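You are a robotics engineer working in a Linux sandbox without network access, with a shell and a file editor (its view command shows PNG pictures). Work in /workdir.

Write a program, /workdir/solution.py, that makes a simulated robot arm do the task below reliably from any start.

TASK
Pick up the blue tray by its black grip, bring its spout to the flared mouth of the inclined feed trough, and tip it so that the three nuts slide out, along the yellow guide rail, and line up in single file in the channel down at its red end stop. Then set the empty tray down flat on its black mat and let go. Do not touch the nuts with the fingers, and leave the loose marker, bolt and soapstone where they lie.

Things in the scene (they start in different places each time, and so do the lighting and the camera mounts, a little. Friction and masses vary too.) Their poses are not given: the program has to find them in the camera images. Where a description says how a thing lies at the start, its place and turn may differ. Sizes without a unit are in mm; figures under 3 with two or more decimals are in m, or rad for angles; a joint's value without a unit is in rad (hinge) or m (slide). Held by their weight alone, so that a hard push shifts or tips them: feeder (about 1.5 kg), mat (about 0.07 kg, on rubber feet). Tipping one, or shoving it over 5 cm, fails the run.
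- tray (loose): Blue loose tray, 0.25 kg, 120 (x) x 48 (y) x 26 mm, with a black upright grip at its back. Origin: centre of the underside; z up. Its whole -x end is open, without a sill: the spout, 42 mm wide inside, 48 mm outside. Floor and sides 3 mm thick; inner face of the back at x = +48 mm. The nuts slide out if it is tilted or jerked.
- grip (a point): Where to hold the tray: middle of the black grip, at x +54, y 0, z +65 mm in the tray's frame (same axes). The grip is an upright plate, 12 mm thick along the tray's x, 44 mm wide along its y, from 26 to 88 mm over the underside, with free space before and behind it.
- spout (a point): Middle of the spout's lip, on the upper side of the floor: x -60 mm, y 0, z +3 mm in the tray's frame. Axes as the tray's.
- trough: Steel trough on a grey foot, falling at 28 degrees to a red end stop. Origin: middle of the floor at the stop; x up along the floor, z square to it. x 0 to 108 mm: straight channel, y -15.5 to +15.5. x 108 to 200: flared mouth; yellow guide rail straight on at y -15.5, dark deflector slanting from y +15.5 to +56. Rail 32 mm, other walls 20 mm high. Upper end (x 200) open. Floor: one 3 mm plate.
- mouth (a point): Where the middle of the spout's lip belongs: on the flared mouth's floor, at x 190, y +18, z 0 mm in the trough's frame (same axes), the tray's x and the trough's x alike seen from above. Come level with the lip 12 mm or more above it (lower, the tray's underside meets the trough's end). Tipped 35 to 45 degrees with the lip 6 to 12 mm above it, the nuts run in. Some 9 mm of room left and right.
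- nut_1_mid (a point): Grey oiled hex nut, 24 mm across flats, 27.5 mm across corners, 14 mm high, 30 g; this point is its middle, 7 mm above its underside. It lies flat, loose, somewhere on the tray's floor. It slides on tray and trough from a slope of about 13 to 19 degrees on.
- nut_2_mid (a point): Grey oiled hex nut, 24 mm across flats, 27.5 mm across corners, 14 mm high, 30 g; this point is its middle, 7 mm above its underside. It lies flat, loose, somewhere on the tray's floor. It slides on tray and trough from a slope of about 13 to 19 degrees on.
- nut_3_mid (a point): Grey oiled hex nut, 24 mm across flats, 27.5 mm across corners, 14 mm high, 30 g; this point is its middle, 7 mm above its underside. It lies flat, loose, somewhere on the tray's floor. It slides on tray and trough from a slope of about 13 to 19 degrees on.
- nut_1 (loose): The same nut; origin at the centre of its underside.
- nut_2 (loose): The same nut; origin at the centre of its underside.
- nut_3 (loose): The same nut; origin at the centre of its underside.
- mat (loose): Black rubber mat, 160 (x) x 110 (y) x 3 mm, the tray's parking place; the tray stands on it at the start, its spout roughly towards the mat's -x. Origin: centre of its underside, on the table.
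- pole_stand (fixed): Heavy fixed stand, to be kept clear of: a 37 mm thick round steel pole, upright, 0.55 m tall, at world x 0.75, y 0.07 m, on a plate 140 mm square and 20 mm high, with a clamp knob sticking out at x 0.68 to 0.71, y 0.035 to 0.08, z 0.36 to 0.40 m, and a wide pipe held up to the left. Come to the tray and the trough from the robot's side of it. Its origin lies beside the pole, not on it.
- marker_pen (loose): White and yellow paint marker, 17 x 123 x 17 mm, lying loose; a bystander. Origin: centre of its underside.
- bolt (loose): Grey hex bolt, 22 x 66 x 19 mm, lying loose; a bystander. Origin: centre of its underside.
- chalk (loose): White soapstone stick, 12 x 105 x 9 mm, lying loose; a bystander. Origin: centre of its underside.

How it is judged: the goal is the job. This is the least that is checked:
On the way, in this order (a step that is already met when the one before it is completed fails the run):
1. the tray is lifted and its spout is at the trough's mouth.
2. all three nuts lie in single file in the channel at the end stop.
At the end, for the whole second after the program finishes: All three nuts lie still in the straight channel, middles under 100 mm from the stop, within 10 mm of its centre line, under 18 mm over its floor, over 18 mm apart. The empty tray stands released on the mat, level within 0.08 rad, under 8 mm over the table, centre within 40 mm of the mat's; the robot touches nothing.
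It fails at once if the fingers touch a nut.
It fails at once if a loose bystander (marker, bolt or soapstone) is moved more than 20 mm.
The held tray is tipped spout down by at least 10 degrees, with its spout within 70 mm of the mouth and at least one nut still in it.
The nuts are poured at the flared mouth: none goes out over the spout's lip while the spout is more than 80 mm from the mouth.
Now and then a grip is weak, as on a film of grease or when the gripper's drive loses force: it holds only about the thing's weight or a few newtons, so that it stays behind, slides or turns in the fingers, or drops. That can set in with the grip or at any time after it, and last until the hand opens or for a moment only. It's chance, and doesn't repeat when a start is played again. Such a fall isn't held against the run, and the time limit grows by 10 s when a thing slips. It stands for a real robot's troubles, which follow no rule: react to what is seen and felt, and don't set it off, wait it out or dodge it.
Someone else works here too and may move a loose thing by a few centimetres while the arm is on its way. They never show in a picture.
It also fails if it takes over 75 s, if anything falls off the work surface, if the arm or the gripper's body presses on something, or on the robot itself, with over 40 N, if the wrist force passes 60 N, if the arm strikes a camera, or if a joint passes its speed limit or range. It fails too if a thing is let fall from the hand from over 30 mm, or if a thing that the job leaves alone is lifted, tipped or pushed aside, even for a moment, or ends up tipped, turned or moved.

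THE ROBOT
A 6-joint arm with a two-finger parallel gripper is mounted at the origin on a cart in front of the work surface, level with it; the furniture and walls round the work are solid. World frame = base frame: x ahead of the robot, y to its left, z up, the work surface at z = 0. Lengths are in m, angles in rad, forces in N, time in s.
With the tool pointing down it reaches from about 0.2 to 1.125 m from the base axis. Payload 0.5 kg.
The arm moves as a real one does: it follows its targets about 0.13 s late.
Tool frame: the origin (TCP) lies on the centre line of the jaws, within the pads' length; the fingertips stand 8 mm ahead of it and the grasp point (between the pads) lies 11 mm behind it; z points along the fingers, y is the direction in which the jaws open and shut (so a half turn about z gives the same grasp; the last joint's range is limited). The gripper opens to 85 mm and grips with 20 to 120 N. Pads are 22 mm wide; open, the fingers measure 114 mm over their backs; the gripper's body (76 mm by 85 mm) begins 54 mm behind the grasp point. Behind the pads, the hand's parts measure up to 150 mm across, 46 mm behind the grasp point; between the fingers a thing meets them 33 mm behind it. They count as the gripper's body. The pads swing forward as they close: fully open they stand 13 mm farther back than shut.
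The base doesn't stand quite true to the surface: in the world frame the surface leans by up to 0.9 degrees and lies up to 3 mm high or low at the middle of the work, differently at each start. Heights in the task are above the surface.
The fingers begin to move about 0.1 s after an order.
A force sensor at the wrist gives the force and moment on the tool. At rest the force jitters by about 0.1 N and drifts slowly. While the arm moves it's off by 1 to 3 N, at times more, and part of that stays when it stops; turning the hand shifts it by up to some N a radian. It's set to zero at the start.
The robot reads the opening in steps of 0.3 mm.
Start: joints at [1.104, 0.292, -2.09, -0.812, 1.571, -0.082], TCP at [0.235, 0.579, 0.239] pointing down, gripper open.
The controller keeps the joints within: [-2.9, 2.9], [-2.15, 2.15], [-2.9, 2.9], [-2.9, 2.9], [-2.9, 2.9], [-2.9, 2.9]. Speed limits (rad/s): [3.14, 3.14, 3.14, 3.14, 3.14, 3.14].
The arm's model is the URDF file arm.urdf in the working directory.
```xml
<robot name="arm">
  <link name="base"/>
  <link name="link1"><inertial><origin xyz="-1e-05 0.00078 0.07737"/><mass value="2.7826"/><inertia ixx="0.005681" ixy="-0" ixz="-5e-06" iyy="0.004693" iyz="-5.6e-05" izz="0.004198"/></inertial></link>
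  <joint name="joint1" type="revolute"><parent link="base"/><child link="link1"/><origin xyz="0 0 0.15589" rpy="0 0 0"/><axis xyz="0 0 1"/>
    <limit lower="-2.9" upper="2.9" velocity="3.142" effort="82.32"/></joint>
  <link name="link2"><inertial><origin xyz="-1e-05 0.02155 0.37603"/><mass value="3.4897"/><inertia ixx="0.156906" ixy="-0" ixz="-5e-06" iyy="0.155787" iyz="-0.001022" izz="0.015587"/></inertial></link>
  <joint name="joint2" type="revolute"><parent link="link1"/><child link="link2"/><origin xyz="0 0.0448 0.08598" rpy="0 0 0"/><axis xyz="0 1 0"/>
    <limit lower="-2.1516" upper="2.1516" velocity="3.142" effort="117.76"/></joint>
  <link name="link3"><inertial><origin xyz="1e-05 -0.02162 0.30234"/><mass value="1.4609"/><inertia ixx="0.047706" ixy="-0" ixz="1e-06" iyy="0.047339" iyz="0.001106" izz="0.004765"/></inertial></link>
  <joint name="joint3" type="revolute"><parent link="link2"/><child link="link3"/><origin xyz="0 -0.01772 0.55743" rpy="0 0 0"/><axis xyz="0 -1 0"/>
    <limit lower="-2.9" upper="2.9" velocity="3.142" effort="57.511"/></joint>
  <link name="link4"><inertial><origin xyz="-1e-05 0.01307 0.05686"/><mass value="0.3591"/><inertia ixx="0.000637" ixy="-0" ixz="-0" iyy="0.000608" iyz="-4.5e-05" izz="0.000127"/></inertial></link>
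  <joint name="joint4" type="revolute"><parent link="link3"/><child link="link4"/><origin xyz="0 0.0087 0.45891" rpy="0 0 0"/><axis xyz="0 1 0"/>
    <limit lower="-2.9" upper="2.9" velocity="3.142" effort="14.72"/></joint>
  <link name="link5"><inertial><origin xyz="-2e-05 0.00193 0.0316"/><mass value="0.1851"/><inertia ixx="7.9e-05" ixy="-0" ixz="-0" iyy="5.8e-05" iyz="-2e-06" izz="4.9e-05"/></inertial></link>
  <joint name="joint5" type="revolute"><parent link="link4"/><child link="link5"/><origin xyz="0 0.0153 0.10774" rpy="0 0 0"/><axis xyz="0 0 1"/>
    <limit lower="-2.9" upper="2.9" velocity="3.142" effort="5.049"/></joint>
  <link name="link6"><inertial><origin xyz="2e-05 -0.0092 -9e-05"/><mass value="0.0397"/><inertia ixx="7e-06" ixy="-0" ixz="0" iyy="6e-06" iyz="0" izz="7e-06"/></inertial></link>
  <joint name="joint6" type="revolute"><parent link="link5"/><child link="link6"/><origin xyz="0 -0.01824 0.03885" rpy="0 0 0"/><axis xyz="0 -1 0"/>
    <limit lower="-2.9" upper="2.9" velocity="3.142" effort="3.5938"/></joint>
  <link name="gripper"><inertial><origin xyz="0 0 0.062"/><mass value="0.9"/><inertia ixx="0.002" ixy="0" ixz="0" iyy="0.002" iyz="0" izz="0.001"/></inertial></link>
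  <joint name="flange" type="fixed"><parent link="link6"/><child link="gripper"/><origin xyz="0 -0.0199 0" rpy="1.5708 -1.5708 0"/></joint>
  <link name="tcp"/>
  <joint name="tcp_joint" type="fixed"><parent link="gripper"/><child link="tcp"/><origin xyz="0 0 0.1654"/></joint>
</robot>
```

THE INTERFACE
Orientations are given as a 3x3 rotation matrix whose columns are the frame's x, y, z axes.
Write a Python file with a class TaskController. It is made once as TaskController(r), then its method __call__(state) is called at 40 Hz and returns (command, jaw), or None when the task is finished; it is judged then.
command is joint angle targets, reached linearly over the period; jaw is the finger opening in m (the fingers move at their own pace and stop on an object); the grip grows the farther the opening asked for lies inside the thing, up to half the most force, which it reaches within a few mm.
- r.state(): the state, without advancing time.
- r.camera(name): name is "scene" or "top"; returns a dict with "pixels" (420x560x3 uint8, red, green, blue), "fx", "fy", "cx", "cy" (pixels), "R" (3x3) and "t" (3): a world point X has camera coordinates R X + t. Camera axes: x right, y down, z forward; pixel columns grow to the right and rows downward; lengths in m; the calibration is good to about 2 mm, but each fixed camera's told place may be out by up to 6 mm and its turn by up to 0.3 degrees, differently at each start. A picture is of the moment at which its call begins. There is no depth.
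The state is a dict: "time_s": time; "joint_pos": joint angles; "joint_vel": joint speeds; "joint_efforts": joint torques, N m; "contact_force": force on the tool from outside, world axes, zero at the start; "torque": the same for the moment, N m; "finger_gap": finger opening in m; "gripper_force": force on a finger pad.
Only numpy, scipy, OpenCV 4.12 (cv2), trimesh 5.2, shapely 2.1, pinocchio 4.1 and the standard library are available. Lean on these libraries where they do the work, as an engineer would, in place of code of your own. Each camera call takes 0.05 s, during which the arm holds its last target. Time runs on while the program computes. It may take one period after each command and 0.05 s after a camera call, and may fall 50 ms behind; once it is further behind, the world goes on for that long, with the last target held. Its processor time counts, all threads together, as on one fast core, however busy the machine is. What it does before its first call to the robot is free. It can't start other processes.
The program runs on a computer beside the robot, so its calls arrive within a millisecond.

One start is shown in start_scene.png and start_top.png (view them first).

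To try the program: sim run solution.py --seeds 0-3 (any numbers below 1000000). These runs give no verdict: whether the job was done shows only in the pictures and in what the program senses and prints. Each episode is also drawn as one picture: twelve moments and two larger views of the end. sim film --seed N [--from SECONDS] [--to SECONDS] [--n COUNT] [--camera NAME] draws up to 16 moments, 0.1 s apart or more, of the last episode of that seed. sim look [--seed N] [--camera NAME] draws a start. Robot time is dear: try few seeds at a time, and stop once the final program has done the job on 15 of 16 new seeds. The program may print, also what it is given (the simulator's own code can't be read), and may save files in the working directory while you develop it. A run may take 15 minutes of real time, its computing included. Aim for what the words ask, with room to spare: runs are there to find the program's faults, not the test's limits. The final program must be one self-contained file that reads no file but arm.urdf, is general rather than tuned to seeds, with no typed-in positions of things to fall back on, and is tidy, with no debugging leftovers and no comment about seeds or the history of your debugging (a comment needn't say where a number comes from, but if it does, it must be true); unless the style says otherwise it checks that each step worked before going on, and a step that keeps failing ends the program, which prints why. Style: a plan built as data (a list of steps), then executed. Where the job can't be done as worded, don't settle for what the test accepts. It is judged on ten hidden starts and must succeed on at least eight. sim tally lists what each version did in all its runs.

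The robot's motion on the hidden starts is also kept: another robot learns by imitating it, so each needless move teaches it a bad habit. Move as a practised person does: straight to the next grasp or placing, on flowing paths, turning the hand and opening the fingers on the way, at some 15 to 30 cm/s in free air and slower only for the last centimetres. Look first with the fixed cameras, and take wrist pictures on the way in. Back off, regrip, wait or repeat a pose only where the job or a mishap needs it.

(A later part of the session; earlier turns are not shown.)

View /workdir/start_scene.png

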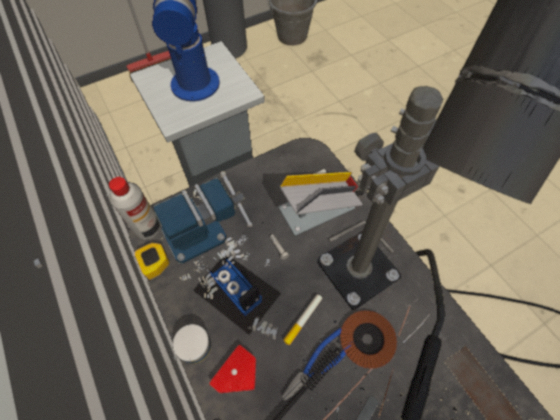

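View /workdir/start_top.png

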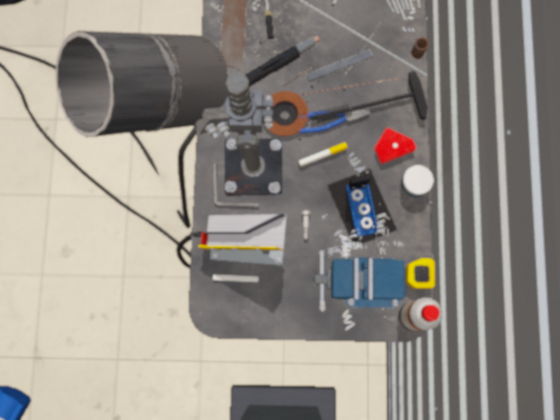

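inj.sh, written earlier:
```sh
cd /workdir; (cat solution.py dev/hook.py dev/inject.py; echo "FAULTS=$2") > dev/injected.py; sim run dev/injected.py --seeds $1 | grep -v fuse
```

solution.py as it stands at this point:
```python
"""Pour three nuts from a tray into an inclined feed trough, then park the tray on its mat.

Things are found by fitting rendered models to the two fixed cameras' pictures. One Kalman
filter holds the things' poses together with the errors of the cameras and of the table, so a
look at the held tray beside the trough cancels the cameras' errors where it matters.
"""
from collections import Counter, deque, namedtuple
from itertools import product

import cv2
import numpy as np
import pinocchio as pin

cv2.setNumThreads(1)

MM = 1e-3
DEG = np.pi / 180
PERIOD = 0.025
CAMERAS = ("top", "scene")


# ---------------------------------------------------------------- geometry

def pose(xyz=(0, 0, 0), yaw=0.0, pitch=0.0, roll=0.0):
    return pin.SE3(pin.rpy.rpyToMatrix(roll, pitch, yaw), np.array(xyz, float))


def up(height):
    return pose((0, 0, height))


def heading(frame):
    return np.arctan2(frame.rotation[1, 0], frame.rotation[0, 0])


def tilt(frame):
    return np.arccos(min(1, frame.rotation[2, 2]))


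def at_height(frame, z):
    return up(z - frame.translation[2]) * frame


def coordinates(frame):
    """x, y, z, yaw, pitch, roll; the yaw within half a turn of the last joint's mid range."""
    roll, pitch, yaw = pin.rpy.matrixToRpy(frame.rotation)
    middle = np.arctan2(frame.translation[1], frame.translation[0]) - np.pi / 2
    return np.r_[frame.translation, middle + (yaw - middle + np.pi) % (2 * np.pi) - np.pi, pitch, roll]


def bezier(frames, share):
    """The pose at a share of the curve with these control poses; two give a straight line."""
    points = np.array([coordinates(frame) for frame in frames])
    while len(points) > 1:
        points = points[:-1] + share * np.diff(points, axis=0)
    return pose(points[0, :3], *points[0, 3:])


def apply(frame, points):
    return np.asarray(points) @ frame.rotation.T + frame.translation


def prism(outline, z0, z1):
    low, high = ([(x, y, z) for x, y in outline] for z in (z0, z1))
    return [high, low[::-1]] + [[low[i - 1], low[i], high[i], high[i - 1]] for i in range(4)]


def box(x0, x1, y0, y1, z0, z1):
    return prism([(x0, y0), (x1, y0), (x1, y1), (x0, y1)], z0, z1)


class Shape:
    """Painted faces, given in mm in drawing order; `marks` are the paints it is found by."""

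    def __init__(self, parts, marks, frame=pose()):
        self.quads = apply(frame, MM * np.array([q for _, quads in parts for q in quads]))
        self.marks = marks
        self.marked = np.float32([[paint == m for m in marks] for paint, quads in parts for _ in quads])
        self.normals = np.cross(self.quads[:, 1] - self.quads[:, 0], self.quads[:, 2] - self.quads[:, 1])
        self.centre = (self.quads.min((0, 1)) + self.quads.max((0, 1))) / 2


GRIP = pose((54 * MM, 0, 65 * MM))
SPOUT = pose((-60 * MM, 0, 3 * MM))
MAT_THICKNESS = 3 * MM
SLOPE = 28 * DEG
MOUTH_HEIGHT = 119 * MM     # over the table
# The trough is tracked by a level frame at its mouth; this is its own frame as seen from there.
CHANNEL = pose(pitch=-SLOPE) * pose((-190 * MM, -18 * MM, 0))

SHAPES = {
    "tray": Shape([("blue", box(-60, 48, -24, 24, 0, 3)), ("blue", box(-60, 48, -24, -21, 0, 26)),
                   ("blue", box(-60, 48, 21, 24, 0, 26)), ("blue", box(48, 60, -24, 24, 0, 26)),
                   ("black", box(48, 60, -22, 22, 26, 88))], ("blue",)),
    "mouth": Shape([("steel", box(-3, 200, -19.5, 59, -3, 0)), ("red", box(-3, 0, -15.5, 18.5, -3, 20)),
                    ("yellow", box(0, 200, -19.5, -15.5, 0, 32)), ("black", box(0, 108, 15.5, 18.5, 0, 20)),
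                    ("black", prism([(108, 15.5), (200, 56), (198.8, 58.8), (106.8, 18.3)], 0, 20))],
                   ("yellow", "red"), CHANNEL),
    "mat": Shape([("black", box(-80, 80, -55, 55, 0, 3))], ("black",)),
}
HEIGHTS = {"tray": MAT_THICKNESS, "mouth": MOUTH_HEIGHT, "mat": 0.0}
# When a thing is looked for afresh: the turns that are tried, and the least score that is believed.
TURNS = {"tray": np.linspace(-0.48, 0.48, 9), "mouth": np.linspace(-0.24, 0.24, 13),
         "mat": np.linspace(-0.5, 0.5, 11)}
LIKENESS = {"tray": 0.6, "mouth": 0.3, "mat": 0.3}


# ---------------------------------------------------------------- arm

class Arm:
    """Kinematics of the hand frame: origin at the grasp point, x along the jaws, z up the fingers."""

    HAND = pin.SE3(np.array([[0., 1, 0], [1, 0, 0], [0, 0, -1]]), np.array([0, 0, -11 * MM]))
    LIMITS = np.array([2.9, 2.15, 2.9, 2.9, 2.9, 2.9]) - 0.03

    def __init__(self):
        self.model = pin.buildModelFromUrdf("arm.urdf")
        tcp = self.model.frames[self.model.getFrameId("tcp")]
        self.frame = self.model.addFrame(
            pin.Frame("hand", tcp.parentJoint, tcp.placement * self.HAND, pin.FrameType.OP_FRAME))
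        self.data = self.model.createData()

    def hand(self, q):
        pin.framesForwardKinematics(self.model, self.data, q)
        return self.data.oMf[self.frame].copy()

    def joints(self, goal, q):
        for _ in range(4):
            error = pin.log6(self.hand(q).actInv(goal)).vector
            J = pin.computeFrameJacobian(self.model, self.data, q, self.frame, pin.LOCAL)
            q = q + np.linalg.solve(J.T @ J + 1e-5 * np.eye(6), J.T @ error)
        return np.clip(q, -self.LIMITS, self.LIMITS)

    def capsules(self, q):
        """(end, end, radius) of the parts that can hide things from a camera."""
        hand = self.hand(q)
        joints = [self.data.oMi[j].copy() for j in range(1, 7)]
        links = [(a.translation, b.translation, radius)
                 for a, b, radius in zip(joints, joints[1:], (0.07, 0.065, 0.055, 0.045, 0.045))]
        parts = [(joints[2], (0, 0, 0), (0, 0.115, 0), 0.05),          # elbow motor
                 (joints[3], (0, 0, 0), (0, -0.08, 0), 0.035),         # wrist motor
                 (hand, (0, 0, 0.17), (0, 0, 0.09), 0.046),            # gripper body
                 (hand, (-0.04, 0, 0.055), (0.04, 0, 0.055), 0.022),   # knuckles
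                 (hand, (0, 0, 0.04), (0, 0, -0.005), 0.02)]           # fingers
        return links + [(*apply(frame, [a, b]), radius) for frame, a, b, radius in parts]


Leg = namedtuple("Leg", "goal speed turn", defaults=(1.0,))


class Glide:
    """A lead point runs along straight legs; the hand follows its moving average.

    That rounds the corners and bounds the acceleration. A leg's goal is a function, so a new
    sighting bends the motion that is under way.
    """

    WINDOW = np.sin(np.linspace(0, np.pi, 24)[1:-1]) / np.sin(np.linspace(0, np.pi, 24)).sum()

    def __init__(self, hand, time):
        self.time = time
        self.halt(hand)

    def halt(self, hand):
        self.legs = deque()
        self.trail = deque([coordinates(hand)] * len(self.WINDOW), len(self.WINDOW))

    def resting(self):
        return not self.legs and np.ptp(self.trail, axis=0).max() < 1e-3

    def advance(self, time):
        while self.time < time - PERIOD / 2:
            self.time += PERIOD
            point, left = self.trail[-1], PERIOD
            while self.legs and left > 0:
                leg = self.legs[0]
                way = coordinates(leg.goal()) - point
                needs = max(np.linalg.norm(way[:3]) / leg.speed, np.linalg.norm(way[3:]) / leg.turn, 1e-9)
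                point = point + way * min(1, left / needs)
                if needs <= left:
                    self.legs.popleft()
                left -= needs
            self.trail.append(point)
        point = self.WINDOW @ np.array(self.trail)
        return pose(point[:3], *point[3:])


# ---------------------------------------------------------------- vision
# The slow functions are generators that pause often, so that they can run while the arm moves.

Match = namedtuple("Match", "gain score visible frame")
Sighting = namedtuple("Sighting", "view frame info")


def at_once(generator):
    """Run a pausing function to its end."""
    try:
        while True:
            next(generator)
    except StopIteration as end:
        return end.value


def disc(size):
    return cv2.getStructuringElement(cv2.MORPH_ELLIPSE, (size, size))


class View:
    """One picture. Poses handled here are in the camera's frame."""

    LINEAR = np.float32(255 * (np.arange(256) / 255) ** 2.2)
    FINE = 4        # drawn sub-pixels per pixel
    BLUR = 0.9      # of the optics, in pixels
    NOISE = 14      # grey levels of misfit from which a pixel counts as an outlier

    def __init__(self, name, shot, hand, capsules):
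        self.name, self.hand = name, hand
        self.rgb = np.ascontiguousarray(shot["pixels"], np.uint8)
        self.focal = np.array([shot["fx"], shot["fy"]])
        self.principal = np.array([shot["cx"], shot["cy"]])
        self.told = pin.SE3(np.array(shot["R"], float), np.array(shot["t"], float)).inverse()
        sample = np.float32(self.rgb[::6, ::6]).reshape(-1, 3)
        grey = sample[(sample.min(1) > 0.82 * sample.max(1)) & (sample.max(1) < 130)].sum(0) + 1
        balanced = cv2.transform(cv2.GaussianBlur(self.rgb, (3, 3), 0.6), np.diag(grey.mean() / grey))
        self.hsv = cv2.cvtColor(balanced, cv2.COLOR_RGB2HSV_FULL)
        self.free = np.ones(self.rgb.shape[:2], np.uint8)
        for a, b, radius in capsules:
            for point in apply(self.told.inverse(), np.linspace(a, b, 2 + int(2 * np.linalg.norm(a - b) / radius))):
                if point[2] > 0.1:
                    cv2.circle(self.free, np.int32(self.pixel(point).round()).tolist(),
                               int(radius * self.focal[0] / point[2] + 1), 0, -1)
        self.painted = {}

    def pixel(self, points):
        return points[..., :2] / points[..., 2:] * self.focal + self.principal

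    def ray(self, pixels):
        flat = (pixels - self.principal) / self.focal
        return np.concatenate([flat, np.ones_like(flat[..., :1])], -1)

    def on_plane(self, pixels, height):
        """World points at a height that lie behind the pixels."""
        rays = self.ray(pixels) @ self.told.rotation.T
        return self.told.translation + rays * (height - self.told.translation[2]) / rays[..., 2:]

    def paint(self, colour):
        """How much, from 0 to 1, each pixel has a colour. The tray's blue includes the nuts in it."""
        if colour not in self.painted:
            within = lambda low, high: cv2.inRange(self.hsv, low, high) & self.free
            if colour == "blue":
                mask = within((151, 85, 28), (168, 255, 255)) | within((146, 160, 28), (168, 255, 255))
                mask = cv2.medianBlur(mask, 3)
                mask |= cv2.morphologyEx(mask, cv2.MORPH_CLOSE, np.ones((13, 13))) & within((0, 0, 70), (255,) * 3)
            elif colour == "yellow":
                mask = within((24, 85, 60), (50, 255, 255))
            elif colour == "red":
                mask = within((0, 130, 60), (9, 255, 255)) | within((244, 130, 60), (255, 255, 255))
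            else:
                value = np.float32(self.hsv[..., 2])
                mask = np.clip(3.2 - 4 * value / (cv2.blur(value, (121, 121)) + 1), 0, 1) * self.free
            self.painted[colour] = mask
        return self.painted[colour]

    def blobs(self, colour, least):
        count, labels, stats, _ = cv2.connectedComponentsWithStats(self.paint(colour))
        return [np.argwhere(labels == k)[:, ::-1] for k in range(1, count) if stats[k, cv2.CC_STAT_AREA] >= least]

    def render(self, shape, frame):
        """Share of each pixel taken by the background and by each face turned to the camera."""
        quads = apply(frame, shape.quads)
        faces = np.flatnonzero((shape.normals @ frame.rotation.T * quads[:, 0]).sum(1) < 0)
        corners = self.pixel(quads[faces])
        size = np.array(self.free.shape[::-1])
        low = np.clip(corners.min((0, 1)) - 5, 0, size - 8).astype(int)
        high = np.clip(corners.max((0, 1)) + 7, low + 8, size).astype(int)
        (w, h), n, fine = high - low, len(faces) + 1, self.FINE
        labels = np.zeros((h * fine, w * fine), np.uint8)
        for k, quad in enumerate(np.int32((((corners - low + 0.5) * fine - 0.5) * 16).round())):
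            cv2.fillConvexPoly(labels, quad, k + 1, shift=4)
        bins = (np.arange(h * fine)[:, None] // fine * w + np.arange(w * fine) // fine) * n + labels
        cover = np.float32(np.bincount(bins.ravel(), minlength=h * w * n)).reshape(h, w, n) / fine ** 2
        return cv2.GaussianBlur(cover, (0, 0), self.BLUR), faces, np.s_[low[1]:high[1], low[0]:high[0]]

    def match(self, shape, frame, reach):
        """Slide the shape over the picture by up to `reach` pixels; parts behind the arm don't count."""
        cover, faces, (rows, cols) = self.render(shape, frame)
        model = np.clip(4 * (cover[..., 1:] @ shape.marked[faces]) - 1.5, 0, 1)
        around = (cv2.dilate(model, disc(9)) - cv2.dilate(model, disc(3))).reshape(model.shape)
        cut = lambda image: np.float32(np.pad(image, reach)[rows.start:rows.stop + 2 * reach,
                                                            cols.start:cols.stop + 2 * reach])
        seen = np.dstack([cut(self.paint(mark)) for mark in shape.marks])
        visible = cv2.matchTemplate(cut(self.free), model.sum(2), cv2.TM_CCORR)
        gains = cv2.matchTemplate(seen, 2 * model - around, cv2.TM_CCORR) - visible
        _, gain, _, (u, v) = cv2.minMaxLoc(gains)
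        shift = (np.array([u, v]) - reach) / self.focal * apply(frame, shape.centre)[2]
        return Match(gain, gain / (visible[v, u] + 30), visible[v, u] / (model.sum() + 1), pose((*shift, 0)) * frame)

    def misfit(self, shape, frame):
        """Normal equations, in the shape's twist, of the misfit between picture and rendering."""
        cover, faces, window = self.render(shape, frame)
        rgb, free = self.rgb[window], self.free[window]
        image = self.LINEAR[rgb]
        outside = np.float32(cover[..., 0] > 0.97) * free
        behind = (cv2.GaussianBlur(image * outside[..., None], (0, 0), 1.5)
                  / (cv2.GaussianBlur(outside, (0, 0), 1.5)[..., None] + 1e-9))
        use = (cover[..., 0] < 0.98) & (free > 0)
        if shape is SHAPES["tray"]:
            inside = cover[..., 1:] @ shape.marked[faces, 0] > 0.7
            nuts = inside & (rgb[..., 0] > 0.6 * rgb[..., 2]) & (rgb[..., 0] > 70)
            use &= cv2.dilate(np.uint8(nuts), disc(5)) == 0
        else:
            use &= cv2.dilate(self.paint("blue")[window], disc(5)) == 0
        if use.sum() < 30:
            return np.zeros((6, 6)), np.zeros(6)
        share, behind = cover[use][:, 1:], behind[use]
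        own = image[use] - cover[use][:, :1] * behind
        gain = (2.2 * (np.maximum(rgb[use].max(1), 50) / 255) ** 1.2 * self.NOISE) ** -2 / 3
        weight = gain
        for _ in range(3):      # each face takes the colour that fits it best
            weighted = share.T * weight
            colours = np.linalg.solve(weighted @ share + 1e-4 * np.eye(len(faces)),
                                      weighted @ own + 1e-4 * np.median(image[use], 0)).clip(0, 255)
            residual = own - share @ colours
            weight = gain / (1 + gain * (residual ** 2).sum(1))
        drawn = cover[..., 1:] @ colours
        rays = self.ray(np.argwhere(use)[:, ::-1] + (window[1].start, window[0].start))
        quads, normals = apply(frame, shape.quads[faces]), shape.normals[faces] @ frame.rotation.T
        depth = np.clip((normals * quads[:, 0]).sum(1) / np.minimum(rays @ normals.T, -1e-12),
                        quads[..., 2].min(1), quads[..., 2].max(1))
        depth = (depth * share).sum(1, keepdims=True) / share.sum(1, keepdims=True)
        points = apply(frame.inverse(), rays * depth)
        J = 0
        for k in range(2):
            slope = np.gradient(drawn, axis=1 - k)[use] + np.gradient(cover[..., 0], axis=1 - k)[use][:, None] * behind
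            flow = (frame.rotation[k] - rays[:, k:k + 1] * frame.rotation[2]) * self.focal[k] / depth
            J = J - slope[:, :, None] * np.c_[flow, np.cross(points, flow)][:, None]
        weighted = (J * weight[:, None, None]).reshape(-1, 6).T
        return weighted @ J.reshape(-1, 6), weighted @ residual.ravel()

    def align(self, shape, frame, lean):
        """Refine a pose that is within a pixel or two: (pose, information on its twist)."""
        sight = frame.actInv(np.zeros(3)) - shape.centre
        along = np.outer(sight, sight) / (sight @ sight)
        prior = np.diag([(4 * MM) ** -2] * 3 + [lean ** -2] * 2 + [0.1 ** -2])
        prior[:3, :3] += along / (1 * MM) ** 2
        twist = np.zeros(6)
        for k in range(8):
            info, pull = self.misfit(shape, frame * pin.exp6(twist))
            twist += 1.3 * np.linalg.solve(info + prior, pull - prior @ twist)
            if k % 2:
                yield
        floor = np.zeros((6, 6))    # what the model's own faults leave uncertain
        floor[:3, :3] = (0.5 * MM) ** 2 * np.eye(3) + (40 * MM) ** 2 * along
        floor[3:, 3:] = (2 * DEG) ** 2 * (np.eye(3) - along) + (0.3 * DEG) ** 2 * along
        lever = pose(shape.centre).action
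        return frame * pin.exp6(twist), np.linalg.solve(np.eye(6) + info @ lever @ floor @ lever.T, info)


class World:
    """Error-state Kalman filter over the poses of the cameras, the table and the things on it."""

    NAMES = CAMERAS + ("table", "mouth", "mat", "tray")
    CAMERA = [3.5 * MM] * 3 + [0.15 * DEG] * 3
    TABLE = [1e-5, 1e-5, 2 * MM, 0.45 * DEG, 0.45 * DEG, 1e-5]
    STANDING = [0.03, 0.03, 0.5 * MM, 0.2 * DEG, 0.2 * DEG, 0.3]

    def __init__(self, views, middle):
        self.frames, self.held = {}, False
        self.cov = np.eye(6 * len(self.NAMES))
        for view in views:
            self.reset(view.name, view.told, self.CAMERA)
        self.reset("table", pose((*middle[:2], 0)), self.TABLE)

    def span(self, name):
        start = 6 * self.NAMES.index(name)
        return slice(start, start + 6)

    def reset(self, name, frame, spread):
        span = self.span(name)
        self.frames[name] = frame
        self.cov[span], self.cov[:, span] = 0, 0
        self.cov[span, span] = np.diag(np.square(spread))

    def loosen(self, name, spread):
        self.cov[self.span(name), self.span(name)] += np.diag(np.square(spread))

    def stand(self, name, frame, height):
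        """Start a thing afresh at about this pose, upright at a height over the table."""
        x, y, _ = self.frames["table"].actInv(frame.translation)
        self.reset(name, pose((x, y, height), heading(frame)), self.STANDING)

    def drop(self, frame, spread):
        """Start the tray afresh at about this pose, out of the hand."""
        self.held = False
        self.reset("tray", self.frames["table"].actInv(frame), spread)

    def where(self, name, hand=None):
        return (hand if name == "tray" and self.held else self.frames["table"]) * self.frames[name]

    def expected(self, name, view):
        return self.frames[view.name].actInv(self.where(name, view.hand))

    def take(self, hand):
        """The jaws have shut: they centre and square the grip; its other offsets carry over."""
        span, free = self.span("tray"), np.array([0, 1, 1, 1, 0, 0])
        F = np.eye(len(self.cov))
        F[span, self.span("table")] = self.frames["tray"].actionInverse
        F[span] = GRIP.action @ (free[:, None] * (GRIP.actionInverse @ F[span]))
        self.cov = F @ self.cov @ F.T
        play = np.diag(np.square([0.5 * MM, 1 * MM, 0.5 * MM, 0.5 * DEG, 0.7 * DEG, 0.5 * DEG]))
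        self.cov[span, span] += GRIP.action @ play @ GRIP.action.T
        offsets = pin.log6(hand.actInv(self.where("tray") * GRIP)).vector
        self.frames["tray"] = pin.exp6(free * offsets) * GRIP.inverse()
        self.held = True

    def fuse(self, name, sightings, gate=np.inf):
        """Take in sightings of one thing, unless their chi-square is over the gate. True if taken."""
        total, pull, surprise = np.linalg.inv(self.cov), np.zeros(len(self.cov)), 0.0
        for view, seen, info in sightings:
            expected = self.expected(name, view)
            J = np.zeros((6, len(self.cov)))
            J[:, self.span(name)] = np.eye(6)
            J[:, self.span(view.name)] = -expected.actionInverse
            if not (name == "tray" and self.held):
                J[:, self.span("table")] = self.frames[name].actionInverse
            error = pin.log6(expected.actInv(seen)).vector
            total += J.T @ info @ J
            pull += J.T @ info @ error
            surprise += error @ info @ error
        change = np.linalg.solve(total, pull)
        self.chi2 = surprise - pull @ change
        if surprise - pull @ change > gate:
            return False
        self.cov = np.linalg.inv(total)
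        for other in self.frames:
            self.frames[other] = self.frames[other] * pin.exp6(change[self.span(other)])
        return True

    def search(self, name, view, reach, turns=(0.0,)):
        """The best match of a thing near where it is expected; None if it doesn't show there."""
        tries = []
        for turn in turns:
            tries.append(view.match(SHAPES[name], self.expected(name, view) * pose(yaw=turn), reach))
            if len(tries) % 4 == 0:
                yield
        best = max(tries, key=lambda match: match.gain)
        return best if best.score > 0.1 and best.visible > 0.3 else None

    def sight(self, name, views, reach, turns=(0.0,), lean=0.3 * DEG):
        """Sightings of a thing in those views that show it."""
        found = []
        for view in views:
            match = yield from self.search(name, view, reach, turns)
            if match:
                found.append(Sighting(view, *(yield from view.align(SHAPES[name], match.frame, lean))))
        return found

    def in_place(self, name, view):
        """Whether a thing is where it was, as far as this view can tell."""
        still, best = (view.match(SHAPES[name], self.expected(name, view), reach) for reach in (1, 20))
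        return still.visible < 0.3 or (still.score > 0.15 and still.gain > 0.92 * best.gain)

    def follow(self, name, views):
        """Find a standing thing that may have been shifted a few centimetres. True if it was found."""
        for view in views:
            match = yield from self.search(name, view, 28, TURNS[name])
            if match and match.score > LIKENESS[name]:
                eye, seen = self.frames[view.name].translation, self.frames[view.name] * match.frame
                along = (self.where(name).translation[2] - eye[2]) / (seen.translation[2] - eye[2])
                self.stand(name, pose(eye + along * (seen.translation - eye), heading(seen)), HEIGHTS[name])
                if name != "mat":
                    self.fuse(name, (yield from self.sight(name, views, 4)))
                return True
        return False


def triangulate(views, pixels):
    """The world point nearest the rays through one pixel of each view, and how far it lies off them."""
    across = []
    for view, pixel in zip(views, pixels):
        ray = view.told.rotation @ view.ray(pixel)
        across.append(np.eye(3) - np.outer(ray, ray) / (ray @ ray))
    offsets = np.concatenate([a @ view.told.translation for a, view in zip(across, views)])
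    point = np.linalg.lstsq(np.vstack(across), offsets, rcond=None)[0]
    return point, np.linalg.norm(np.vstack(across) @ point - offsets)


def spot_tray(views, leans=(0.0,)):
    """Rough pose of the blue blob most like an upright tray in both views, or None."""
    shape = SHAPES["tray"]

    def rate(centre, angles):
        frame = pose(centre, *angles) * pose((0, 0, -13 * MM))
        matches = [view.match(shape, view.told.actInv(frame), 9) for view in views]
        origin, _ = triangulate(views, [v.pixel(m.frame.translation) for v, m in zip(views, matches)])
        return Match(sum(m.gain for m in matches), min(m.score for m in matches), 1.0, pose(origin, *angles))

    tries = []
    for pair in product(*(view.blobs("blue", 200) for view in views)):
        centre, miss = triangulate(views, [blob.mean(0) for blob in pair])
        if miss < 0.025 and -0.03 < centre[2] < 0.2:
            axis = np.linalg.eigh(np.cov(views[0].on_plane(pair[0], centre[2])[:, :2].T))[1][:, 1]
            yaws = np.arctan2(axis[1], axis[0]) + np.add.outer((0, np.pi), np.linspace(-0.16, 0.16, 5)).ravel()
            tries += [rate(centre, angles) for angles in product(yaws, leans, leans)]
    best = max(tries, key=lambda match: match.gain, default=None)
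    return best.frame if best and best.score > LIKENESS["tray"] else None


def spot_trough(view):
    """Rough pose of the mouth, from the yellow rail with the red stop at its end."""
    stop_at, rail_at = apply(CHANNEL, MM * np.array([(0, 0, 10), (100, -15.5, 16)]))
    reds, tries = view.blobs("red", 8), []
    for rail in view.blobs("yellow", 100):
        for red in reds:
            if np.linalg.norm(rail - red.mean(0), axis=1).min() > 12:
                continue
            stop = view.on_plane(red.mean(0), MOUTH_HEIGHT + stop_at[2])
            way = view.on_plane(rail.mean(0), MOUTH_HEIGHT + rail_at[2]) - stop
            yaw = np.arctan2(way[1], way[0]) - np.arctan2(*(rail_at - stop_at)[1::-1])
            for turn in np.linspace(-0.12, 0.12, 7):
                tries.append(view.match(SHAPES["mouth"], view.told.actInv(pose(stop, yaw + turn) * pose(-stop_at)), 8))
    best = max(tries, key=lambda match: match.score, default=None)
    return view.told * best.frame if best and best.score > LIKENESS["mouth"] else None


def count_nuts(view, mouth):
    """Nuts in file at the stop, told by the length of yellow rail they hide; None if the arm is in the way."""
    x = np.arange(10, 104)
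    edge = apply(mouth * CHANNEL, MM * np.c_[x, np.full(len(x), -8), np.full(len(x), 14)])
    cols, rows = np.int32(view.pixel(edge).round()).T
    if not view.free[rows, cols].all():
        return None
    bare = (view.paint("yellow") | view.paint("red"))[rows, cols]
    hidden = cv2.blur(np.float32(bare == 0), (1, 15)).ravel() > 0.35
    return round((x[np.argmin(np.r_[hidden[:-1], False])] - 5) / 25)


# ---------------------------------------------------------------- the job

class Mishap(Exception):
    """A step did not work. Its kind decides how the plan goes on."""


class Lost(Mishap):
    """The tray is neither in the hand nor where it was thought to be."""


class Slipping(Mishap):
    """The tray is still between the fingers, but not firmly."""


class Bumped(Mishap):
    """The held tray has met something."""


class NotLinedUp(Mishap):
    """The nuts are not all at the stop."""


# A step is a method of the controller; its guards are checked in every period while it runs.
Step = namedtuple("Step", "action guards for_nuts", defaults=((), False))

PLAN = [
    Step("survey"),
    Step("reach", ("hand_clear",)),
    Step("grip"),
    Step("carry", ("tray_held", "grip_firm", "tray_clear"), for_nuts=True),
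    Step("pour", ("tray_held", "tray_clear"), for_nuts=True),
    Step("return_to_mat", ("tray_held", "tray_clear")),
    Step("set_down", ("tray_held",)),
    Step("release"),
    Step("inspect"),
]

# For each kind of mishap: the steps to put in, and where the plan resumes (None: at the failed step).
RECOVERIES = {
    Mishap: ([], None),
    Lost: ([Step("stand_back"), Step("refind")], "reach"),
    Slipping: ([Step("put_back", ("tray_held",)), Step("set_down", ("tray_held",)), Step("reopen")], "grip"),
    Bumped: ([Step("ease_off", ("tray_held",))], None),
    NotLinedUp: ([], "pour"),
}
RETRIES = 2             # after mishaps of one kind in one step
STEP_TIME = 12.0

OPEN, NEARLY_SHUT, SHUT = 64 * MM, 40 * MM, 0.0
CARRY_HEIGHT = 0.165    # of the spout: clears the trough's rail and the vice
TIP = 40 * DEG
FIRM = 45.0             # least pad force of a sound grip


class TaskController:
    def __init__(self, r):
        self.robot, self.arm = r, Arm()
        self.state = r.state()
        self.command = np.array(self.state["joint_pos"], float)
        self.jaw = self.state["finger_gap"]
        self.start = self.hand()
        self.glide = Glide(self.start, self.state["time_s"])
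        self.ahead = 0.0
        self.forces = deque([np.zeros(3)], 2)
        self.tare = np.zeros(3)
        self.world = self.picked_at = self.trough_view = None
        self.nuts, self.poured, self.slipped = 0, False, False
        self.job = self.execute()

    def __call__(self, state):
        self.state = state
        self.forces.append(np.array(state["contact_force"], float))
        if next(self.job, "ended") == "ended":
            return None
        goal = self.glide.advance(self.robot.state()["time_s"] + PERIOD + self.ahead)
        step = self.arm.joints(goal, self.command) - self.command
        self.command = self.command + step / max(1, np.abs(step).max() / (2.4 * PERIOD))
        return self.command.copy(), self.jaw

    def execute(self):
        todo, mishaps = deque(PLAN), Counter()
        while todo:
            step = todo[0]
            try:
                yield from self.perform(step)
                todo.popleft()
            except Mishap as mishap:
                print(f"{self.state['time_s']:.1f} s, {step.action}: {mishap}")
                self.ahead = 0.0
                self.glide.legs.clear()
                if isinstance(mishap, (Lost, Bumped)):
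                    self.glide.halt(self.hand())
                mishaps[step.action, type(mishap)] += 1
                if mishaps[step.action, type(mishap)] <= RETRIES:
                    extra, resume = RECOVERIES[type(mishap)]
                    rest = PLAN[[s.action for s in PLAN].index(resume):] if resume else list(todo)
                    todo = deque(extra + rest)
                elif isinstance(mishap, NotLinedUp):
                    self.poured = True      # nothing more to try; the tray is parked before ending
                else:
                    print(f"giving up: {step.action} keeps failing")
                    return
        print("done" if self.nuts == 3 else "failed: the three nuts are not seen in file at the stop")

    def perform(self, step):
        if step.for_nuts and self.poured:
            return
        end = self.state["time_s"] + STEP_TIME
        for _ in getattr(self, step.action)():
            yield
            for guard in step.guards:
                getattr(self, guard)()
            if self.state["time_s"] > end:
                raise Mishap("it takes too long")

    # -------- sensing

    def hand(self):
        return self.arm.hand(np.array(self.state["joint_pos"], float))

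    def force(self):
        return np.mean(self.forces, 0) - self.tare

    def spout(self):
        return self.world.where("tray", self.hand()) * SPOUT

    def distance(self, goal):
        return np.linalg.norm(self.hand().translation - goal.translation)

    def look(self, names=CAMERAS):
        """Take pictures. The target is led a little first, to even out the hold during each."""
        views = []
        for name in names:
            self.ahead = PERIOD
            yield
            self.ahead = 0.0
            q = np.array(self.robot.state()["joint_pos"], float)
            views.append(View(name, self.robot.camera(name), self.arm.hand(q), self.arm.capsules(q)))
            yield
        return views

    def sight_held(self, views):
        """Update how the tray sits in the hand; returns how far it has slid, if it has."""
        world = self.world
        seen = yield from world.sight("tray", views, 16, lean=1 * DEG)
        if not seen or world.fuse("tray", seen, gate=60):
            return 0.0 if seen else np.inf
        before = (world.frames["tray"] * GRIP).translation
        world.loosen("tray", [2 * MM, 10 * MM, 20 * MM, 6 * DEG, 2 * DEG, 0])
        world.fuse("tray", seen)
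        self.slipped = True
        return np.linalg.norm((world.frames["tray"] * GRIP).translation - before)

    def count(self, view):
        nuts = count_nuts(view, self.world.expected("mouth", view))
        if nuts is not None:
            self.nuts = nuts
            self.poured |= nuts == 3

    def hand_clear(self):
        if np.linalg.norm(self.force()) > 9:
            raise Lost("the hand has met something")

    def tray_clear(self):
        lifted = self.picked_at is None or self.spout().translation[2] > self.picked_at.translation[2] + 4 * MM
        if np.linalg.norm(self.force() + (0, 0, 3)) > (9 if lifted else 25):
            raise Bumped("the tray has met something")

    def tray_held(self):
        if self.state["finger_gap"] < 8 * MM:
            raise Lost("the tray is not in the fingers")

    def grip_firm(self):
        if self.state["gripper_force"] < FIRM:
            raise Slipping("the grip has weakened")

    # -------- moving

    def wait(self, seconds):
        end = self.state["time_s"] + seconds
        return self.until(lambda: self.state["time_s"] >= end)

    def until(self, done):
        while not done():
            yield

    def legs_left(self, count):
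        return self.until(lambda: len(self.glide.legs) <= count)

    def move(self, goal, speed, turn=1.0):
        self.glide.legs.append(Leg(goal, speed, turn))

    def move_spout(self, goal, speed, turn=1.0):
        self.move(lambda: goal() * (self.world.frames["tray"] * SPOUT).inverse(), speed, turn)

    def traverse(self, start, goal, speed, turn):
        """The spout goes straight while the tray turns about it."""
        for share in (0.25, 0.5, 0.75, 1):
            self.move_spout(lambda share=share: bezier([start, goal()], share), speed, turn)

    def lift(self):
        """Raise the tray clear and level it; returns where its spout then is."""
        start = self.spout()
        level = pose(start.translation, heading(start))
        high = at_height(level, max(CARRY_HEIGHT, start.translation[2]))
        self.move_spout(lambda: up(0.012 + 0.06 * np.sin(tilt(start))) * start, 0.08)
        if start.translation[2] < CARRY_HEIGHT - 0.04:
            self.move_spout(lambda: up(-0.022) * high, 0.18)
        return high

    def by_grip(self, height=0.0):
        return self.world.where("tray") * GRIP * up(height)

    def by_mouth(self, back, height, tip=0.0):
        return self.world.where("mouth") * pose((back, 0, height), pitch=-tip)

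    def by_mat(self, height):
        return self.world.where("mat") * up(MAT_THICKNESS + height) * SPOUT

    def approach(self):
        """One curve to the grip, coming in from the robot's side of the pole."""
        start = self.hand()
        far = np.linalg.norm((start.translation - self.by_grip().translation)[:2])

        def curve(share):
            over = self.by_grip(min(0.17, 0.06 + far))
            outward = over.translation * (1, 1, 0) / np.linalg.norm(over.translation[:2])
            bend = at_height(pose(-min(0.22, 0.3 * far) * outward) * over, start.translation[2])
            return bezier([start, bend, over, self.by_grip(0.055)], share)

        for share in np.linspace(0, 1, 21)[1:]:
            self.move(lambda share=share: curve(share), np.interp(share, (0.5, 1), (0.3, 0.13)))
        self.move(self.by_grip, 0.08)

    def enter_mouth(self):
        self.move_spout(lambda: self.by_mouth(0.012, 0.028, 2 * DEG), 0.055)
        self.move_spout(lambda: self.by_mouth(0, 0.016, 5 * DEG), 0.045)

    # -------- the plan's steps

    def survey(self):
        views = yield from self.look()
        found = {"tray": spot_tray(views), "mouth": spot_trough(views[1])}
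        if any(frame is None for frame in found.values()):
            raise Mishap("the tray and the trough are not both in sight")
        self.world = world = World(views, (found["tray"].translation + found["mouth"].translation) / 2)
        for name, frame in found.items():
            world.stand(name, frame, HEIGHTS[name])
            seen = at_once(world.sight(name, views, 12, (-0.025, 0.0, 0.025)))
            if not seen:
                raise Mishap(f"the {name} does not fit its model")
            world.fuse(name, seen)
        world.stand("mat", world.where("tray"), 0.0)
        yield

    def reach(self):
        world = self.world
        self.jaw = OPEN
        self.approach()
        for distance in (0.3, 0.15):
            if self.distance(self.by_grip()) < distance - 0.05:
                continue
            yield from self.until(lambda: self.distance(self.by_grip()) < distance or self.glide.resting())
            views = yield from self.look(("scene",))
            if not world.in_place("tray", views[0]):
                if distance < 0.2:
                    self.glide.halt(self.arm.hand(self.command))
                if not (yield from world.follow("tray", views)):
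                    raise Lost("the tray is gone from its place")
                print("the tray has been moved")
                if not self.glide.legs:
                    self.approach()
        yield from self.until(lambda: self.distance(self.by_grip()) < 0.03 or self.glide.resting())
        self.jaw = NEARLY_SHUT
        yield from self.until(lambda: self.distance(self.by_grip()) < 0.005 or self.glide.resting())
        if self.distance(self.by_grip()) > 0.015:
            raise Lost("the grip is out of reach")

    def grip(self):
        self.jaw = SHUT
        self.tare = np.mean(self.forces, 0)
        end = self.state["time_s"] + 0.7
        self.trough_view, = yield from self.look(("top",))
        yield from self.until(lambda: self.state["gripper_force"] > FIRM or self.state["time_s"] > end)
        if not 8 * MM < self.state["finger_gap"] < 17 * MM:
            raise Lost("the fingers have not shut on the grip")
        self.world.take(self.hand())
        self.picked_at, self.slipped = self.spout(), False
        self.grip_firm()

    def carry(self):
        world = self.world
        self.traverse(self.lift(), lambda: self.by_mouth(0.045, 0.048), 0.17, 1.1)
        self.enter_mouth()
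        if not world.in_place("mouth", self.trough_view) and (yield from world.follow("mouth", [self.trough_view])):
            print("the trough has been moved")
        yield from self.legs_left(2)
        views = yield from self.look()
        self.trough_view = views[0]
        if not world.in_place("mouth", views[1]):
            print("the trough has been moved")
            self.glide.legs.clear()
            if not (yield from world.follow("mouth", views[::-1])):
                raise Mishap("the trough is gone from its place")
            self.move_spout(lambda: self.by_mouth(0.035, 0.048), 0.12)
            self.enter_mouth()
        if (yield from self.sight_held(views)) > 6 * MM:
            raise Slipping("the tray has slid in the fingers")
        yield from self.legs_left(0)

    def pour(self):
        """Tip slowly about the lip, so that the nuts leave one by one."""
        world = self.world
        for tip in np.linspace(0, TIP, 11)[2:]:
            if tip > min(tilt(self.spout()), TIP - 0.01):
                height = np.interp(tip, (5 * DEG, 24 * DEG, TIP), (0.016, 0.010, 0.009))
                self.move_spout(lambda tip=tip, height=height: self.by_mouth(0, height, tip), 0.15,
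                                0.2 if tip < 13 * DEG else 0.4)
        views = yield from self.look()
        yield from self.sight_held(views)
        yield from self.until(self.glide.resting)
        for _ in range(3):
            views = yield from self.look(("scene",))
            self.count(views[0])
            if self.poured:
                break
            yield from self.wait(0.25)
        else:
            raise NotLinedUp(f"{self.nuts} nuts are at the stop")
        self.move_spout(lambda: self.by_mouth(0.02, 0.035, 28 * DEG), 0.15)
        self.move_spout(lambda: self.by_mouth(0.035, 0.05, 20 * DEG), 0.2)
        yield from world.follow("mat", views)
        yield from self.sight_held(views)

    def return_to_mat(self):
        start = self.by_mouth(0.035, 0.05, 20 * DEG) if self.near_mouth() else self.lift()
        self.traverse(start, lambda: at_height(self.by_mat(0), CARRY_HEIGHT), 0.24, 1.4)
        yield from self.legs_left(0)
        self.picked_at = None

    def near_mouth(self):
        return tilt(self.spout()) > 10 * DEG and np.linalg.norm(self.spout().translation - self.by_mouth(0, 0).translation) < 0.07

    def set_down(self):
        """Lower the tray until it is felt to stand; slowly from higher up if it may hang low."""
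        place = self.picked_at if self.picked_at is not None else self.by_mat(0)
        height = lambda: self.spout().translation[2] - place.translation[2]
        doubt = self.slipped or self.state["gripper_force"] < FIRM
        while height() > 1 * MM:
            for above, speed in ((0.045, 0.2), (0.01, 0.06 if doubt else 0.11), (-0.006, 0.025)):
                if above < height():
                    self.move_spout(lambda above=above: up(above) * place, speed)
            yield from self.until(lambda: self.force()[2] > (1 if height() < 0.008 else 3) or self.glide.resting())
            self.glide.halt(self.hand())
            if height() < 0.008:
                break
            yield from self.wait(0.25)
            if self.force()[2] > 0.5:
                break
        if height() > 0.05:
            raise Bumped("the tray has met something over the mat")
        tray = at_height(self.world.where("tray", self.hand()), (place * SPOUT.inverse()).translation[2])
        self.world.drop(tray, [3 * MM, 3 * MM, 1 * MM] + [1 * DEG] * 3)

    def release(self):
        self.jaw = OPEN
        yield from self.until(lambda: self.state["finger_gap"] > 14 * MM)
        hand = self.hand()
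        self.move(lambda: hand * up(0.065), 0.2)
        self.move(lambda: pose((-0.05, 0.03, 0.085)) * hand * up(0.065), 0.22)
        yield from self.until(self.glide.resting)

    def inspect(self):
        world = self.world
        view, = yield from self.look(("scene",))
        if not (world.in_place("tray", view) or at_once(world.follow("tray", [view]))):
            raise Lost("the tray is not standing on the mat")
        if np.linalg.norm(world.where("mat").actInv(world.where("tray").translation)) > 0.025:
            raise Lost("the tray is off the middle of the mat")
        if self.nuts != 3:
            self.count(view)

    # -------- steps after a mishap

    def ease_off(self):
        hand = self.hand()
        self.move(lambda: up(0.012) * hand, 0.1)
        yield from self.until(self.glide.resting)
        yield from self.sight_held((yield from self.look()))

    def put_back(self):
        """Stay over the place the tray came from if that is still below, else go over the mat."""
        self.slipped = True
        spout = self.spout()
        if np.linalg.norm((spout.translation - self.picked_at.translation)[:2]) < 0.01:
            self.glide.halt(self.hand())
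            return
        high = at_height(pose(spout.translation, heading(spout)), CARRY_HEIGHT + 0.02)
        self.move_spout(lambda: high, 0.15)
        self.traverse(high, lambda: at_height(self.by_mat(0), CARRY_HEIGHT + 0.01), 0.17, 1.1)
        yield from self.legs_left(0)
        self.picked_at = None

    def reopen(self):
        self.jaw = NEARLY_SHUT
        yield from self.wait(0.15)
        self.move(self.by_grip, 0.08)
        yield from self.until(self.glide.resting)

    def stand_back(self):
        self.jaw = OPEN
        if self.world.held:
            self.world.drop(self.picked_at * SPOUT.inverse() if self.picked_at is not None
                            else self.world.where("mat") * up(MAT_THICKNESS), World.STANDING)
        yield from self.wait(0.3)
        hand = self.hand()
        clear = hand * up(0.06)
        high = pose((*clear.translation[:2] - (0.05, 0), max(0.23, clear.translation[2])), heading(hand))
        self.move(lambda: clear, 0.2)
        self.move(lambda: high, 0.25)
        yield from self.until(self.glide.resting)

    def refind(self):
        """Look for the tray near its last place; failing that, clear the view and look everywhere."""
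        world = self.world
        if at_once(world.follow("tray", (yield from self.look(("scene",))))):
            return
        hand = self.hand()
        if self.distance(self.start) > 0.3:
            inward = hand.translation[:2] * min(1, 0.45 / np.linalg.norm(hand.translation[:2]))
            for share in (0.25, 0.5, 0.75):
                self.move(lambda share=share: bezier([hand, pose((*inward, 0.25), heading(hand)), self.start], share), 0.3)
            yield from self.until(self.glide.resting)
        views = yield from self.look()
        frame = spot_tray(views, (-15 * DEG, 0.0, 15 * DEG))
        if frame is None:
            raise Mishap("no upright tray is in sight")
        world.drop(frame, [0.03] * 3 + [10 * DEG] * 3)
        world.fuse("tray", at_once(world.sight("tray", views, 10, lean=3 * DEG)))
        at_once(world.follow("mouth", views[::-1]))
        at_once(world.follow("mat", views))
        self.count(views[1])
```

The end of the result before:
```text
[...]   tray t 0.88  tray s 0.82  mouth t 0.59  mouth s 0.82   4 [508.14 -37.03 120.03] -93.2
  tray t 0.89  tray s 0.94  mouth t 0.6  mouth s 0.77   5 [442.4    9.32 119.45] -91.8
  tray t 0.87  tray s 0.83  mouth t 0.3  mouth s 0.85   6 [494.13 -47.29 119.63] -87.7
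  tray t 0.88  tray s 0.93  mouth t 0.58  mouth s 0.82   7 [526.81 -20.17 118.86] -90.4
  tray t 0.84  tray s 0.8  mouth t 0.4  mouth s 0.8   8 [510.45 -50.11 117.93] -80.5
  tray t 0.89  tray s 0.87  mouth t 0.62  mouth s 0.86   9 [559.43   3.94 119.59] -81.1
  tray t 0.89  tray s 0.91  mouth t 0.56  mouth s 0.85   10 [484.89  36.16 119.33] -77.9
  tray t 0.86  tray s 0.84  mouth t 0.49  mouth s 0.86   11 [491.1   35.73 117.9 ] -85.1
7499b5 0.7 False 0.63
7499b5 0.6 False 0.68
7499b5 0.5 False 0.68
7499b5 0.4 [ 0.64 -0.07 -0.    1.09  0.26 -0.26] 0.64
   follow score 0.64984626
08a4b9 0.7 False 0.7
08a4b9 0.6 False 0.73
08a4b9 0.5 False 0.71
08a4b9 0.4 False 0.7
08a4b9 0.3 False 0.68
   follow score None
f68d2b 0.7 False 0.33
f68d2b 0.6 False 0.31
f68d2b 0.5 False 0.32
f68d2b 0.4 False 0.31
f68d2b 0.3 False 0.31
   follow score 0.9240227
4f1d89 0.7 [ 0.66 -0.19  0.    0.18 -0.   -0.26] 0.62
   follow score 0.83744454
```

```bash
cd /workdir; python3 - <<'E'
s=open('solution.py').read()
def rep(a,b):
    global s
    assert s.count(a)==1,(s.count(a),a); s=s.replace(a,b)
rep("def spot_tray(views, leans=(0.0,)):","def spot_tray(views, pitches=(0.0,)):")
rep("product(yaws, leans, leans)","product(yaws, pitches)")
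rep("spot_tray(views, (-15 * DEG, 0.0, 15 * DEG))","spot_tray(views, DEG * np.arange(-24, 25, 8))")
rep("[0.03] * 3 + [10 * DEG] * 3","[0.03] * 3 + [4 * DEG, 8 * DEG, 8 * DEG]")
rep("def follow(self, name, views):","def follow(self, name, views, margin=0.0):")
rep("match.score > LIKENESS[name]:","match.score > LIKENESS[name] + margin:")
rep('''world.follow("tray", (yield from self.look(("scene",))))):''','''world.follow("tray", (yield from self.look(("scene",))), margin=0.15)):''')
open('solution.py','w').write(s)
E
cat > dev/inject.py <<'E'


_Logged = TaskController
class TaskController(_Logged):
    tg=None; over=False; moved=False; hide=0
    def fault(s):
        return FAULTS.get(_h.md5(np.asarray(s.rr.shots[0][2]['t']).tobytes()).hexdigest()[:6],{}) if s.rr.shots else {}
    def __call__(s, st):
        f=s.fault(); t=st['time_s']
        if s.tg is None and st['gripper_force']>30: s.tg=t
        dt=-1 if s.tg is None else t-s.tg
        if s.jaw>.02 and dt>0.3: s.over=True
        if 'weak' in f and dt>f['weak'] and not s.over: st=dict(st,gripper_force=15.)
        if 'slide' in f and f['slide'][0]<dt<f['slide'][0]+.5: st=dict(st,gripper_force=60.)
        if 'shift' in f and not s.moved and s.world and s.distance(s.by_grip())<f['shift'][0]:
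            s.moved=True; s.world.frames['tray']=s.world.frames['tray']*pose(f['shift'][1],f['shift'][2])
        o=super().__call__(st)
        if o and 'slide' in f and dt>f['slide'][0] and s.hide<f['slide'][1]:
            s.hide+=1; return o[0],f['slide'][2]
        return o
    def return_to_mat(s):
        if s.fault().get('probe'):
            s.glide.legs.clear(); s.move_spout(lambda:s.by_mouth(0,.009,TIP),.05); yield from s.until(s.glide.resting); yield from s.wait(.2)
            f0=s.force(); s.move_spout(lambda:s.by_mouth(0,-.004,TIP),.008)
            yield from s.until(lambda:s.force()[2]-f0[2]>1.3 or s.glide.resting())
            print('PROBE lip at',(s.world.where('mouth').actInv(s.spout().translation)/MM).round(1),'expected z 3.3'); s.glide.halt(s.hand())
            s.move_spout(lambda: s.by_mouth(0.02, 0.035, 28 * DEG), 0.15); s.move_spout(lambda: s.by_mouth(0.035, 0.05, 20 * DEG), 0.2)
        yield from super().return_to_mat()
E
bash dev/inj.sh 0,1,2,5,6,7 "{'9b5476':dict(weak=.8,probe=1),'7499b5':dict(weak=2.3,probe=1),'26d616':dict(slide=(1.8,1,.0128),probe=1),'08a4b9':dict(shift=(.5,(.02,.025,0),-.2),probe=1),'4f1d89':dict(shift=(.22,(-.02,.025,0),.15),probe=1),'f68d2b':dict(slide=(7.0,1,.0128))}"
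```

```text
seed 0: ran (24.17 s, 0.23 s of it while the program computed)
  peaks (forces smoothed over 0.04 s; joint_speed as a share of its limit): {'wrist_N': 8.8, 'joint_speed': 0.44}
  printed:
    6.0 s, carry: the grip has weakened
    8.7 s, carry: the grip has weakened
    PROBE lip at [-0.1  0.7  2.7] expected z 3.3
    done
    log 9b5476
seed 1: ran (39.93 s, 0.23 s of it while the program computed)
  peaks (forces smoothed over 0.04 s; joint_speed as a share of its limit): {'wrist_N': 8.62, 'joint_speed': 0.44}
  printed:
    7.4 s, carry: the grip has weakened
    13.9 s, carry: the grip has weakened
    25.5 s, pour: 1 nuts are at the stop
    27.0 s, pour: 1 nuts are at the stop
    28.6 s, pour: 1 nuts are at the stop
    PROBE lip at [0.2 1.1 2.6] expected z 3.3
    30.3 s, return_to_mat: the tray has met something
    PROBE lip at [0.  0.2 1.6] expected z 3.3
    failed: the three nuts are not seen in file at the stop
    log 7499b5
seed 2: ran (19.7 s, 0.2 s of it while the program computed)
  peaks (forces smoothed over 0.04 s; joint_speed as a share of its limit): {'wrist_N': 10.07, 'joint_speed': 0.37}
  printed:
    PROBE lip at [-0.   1.3  3.4] expected z 3.3
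    done
    log 26d616
seed 5: ran (21.41 s, 0.21 s of it while the program computed)
  peaks (forces smoothed over 0.04 s; joint_speed as a share of its limit): {'wrist_N': 9.43, 'joint_speed': 0.47}
  printed:
    the tray has been moved
    PROBE lip at [-0.1  0.9  3. ] expected z 3.3
    done
    log 08a4b9
seed 6: ran (20.62 s, 0.19 s of it while the program computed)
  peaks (forces smoothed over 0.04 s; joint_speed as a share of its limit): {'wrist_N': 8.4, 'joint_speed': 0.44}
  printed:
    the tray has been moved
    PROBE lip at [-0.   0.1  2.9] expected z 3.3
    done
    log 4f1d89
seed 7: ran (17.99 s, 0.24 s of it while the program computed)
  peaks (forces smoothed over 0.04 s; joint_speed as a share of its limit): {'wrist_N': 6.77, 'joint_speed': 0.45}
  printed:
    done
    log f68d2b
seed 0 drawn, picture: /workdir/pics/film_36_0.png
seed 1 drawn, picture: /workdir/pics/film_36_1.png
seed 2 drawn, picture: /workdir/pics/film_36_2.png
seed 5 drawn, picture: /workdir/pics/film_36_5.png
seed 6 drawn, picture: /workdir/pics/film_36_6.png
seed 7 drawn, picture: /workdir/pics/film_36_7.png
6 run
```

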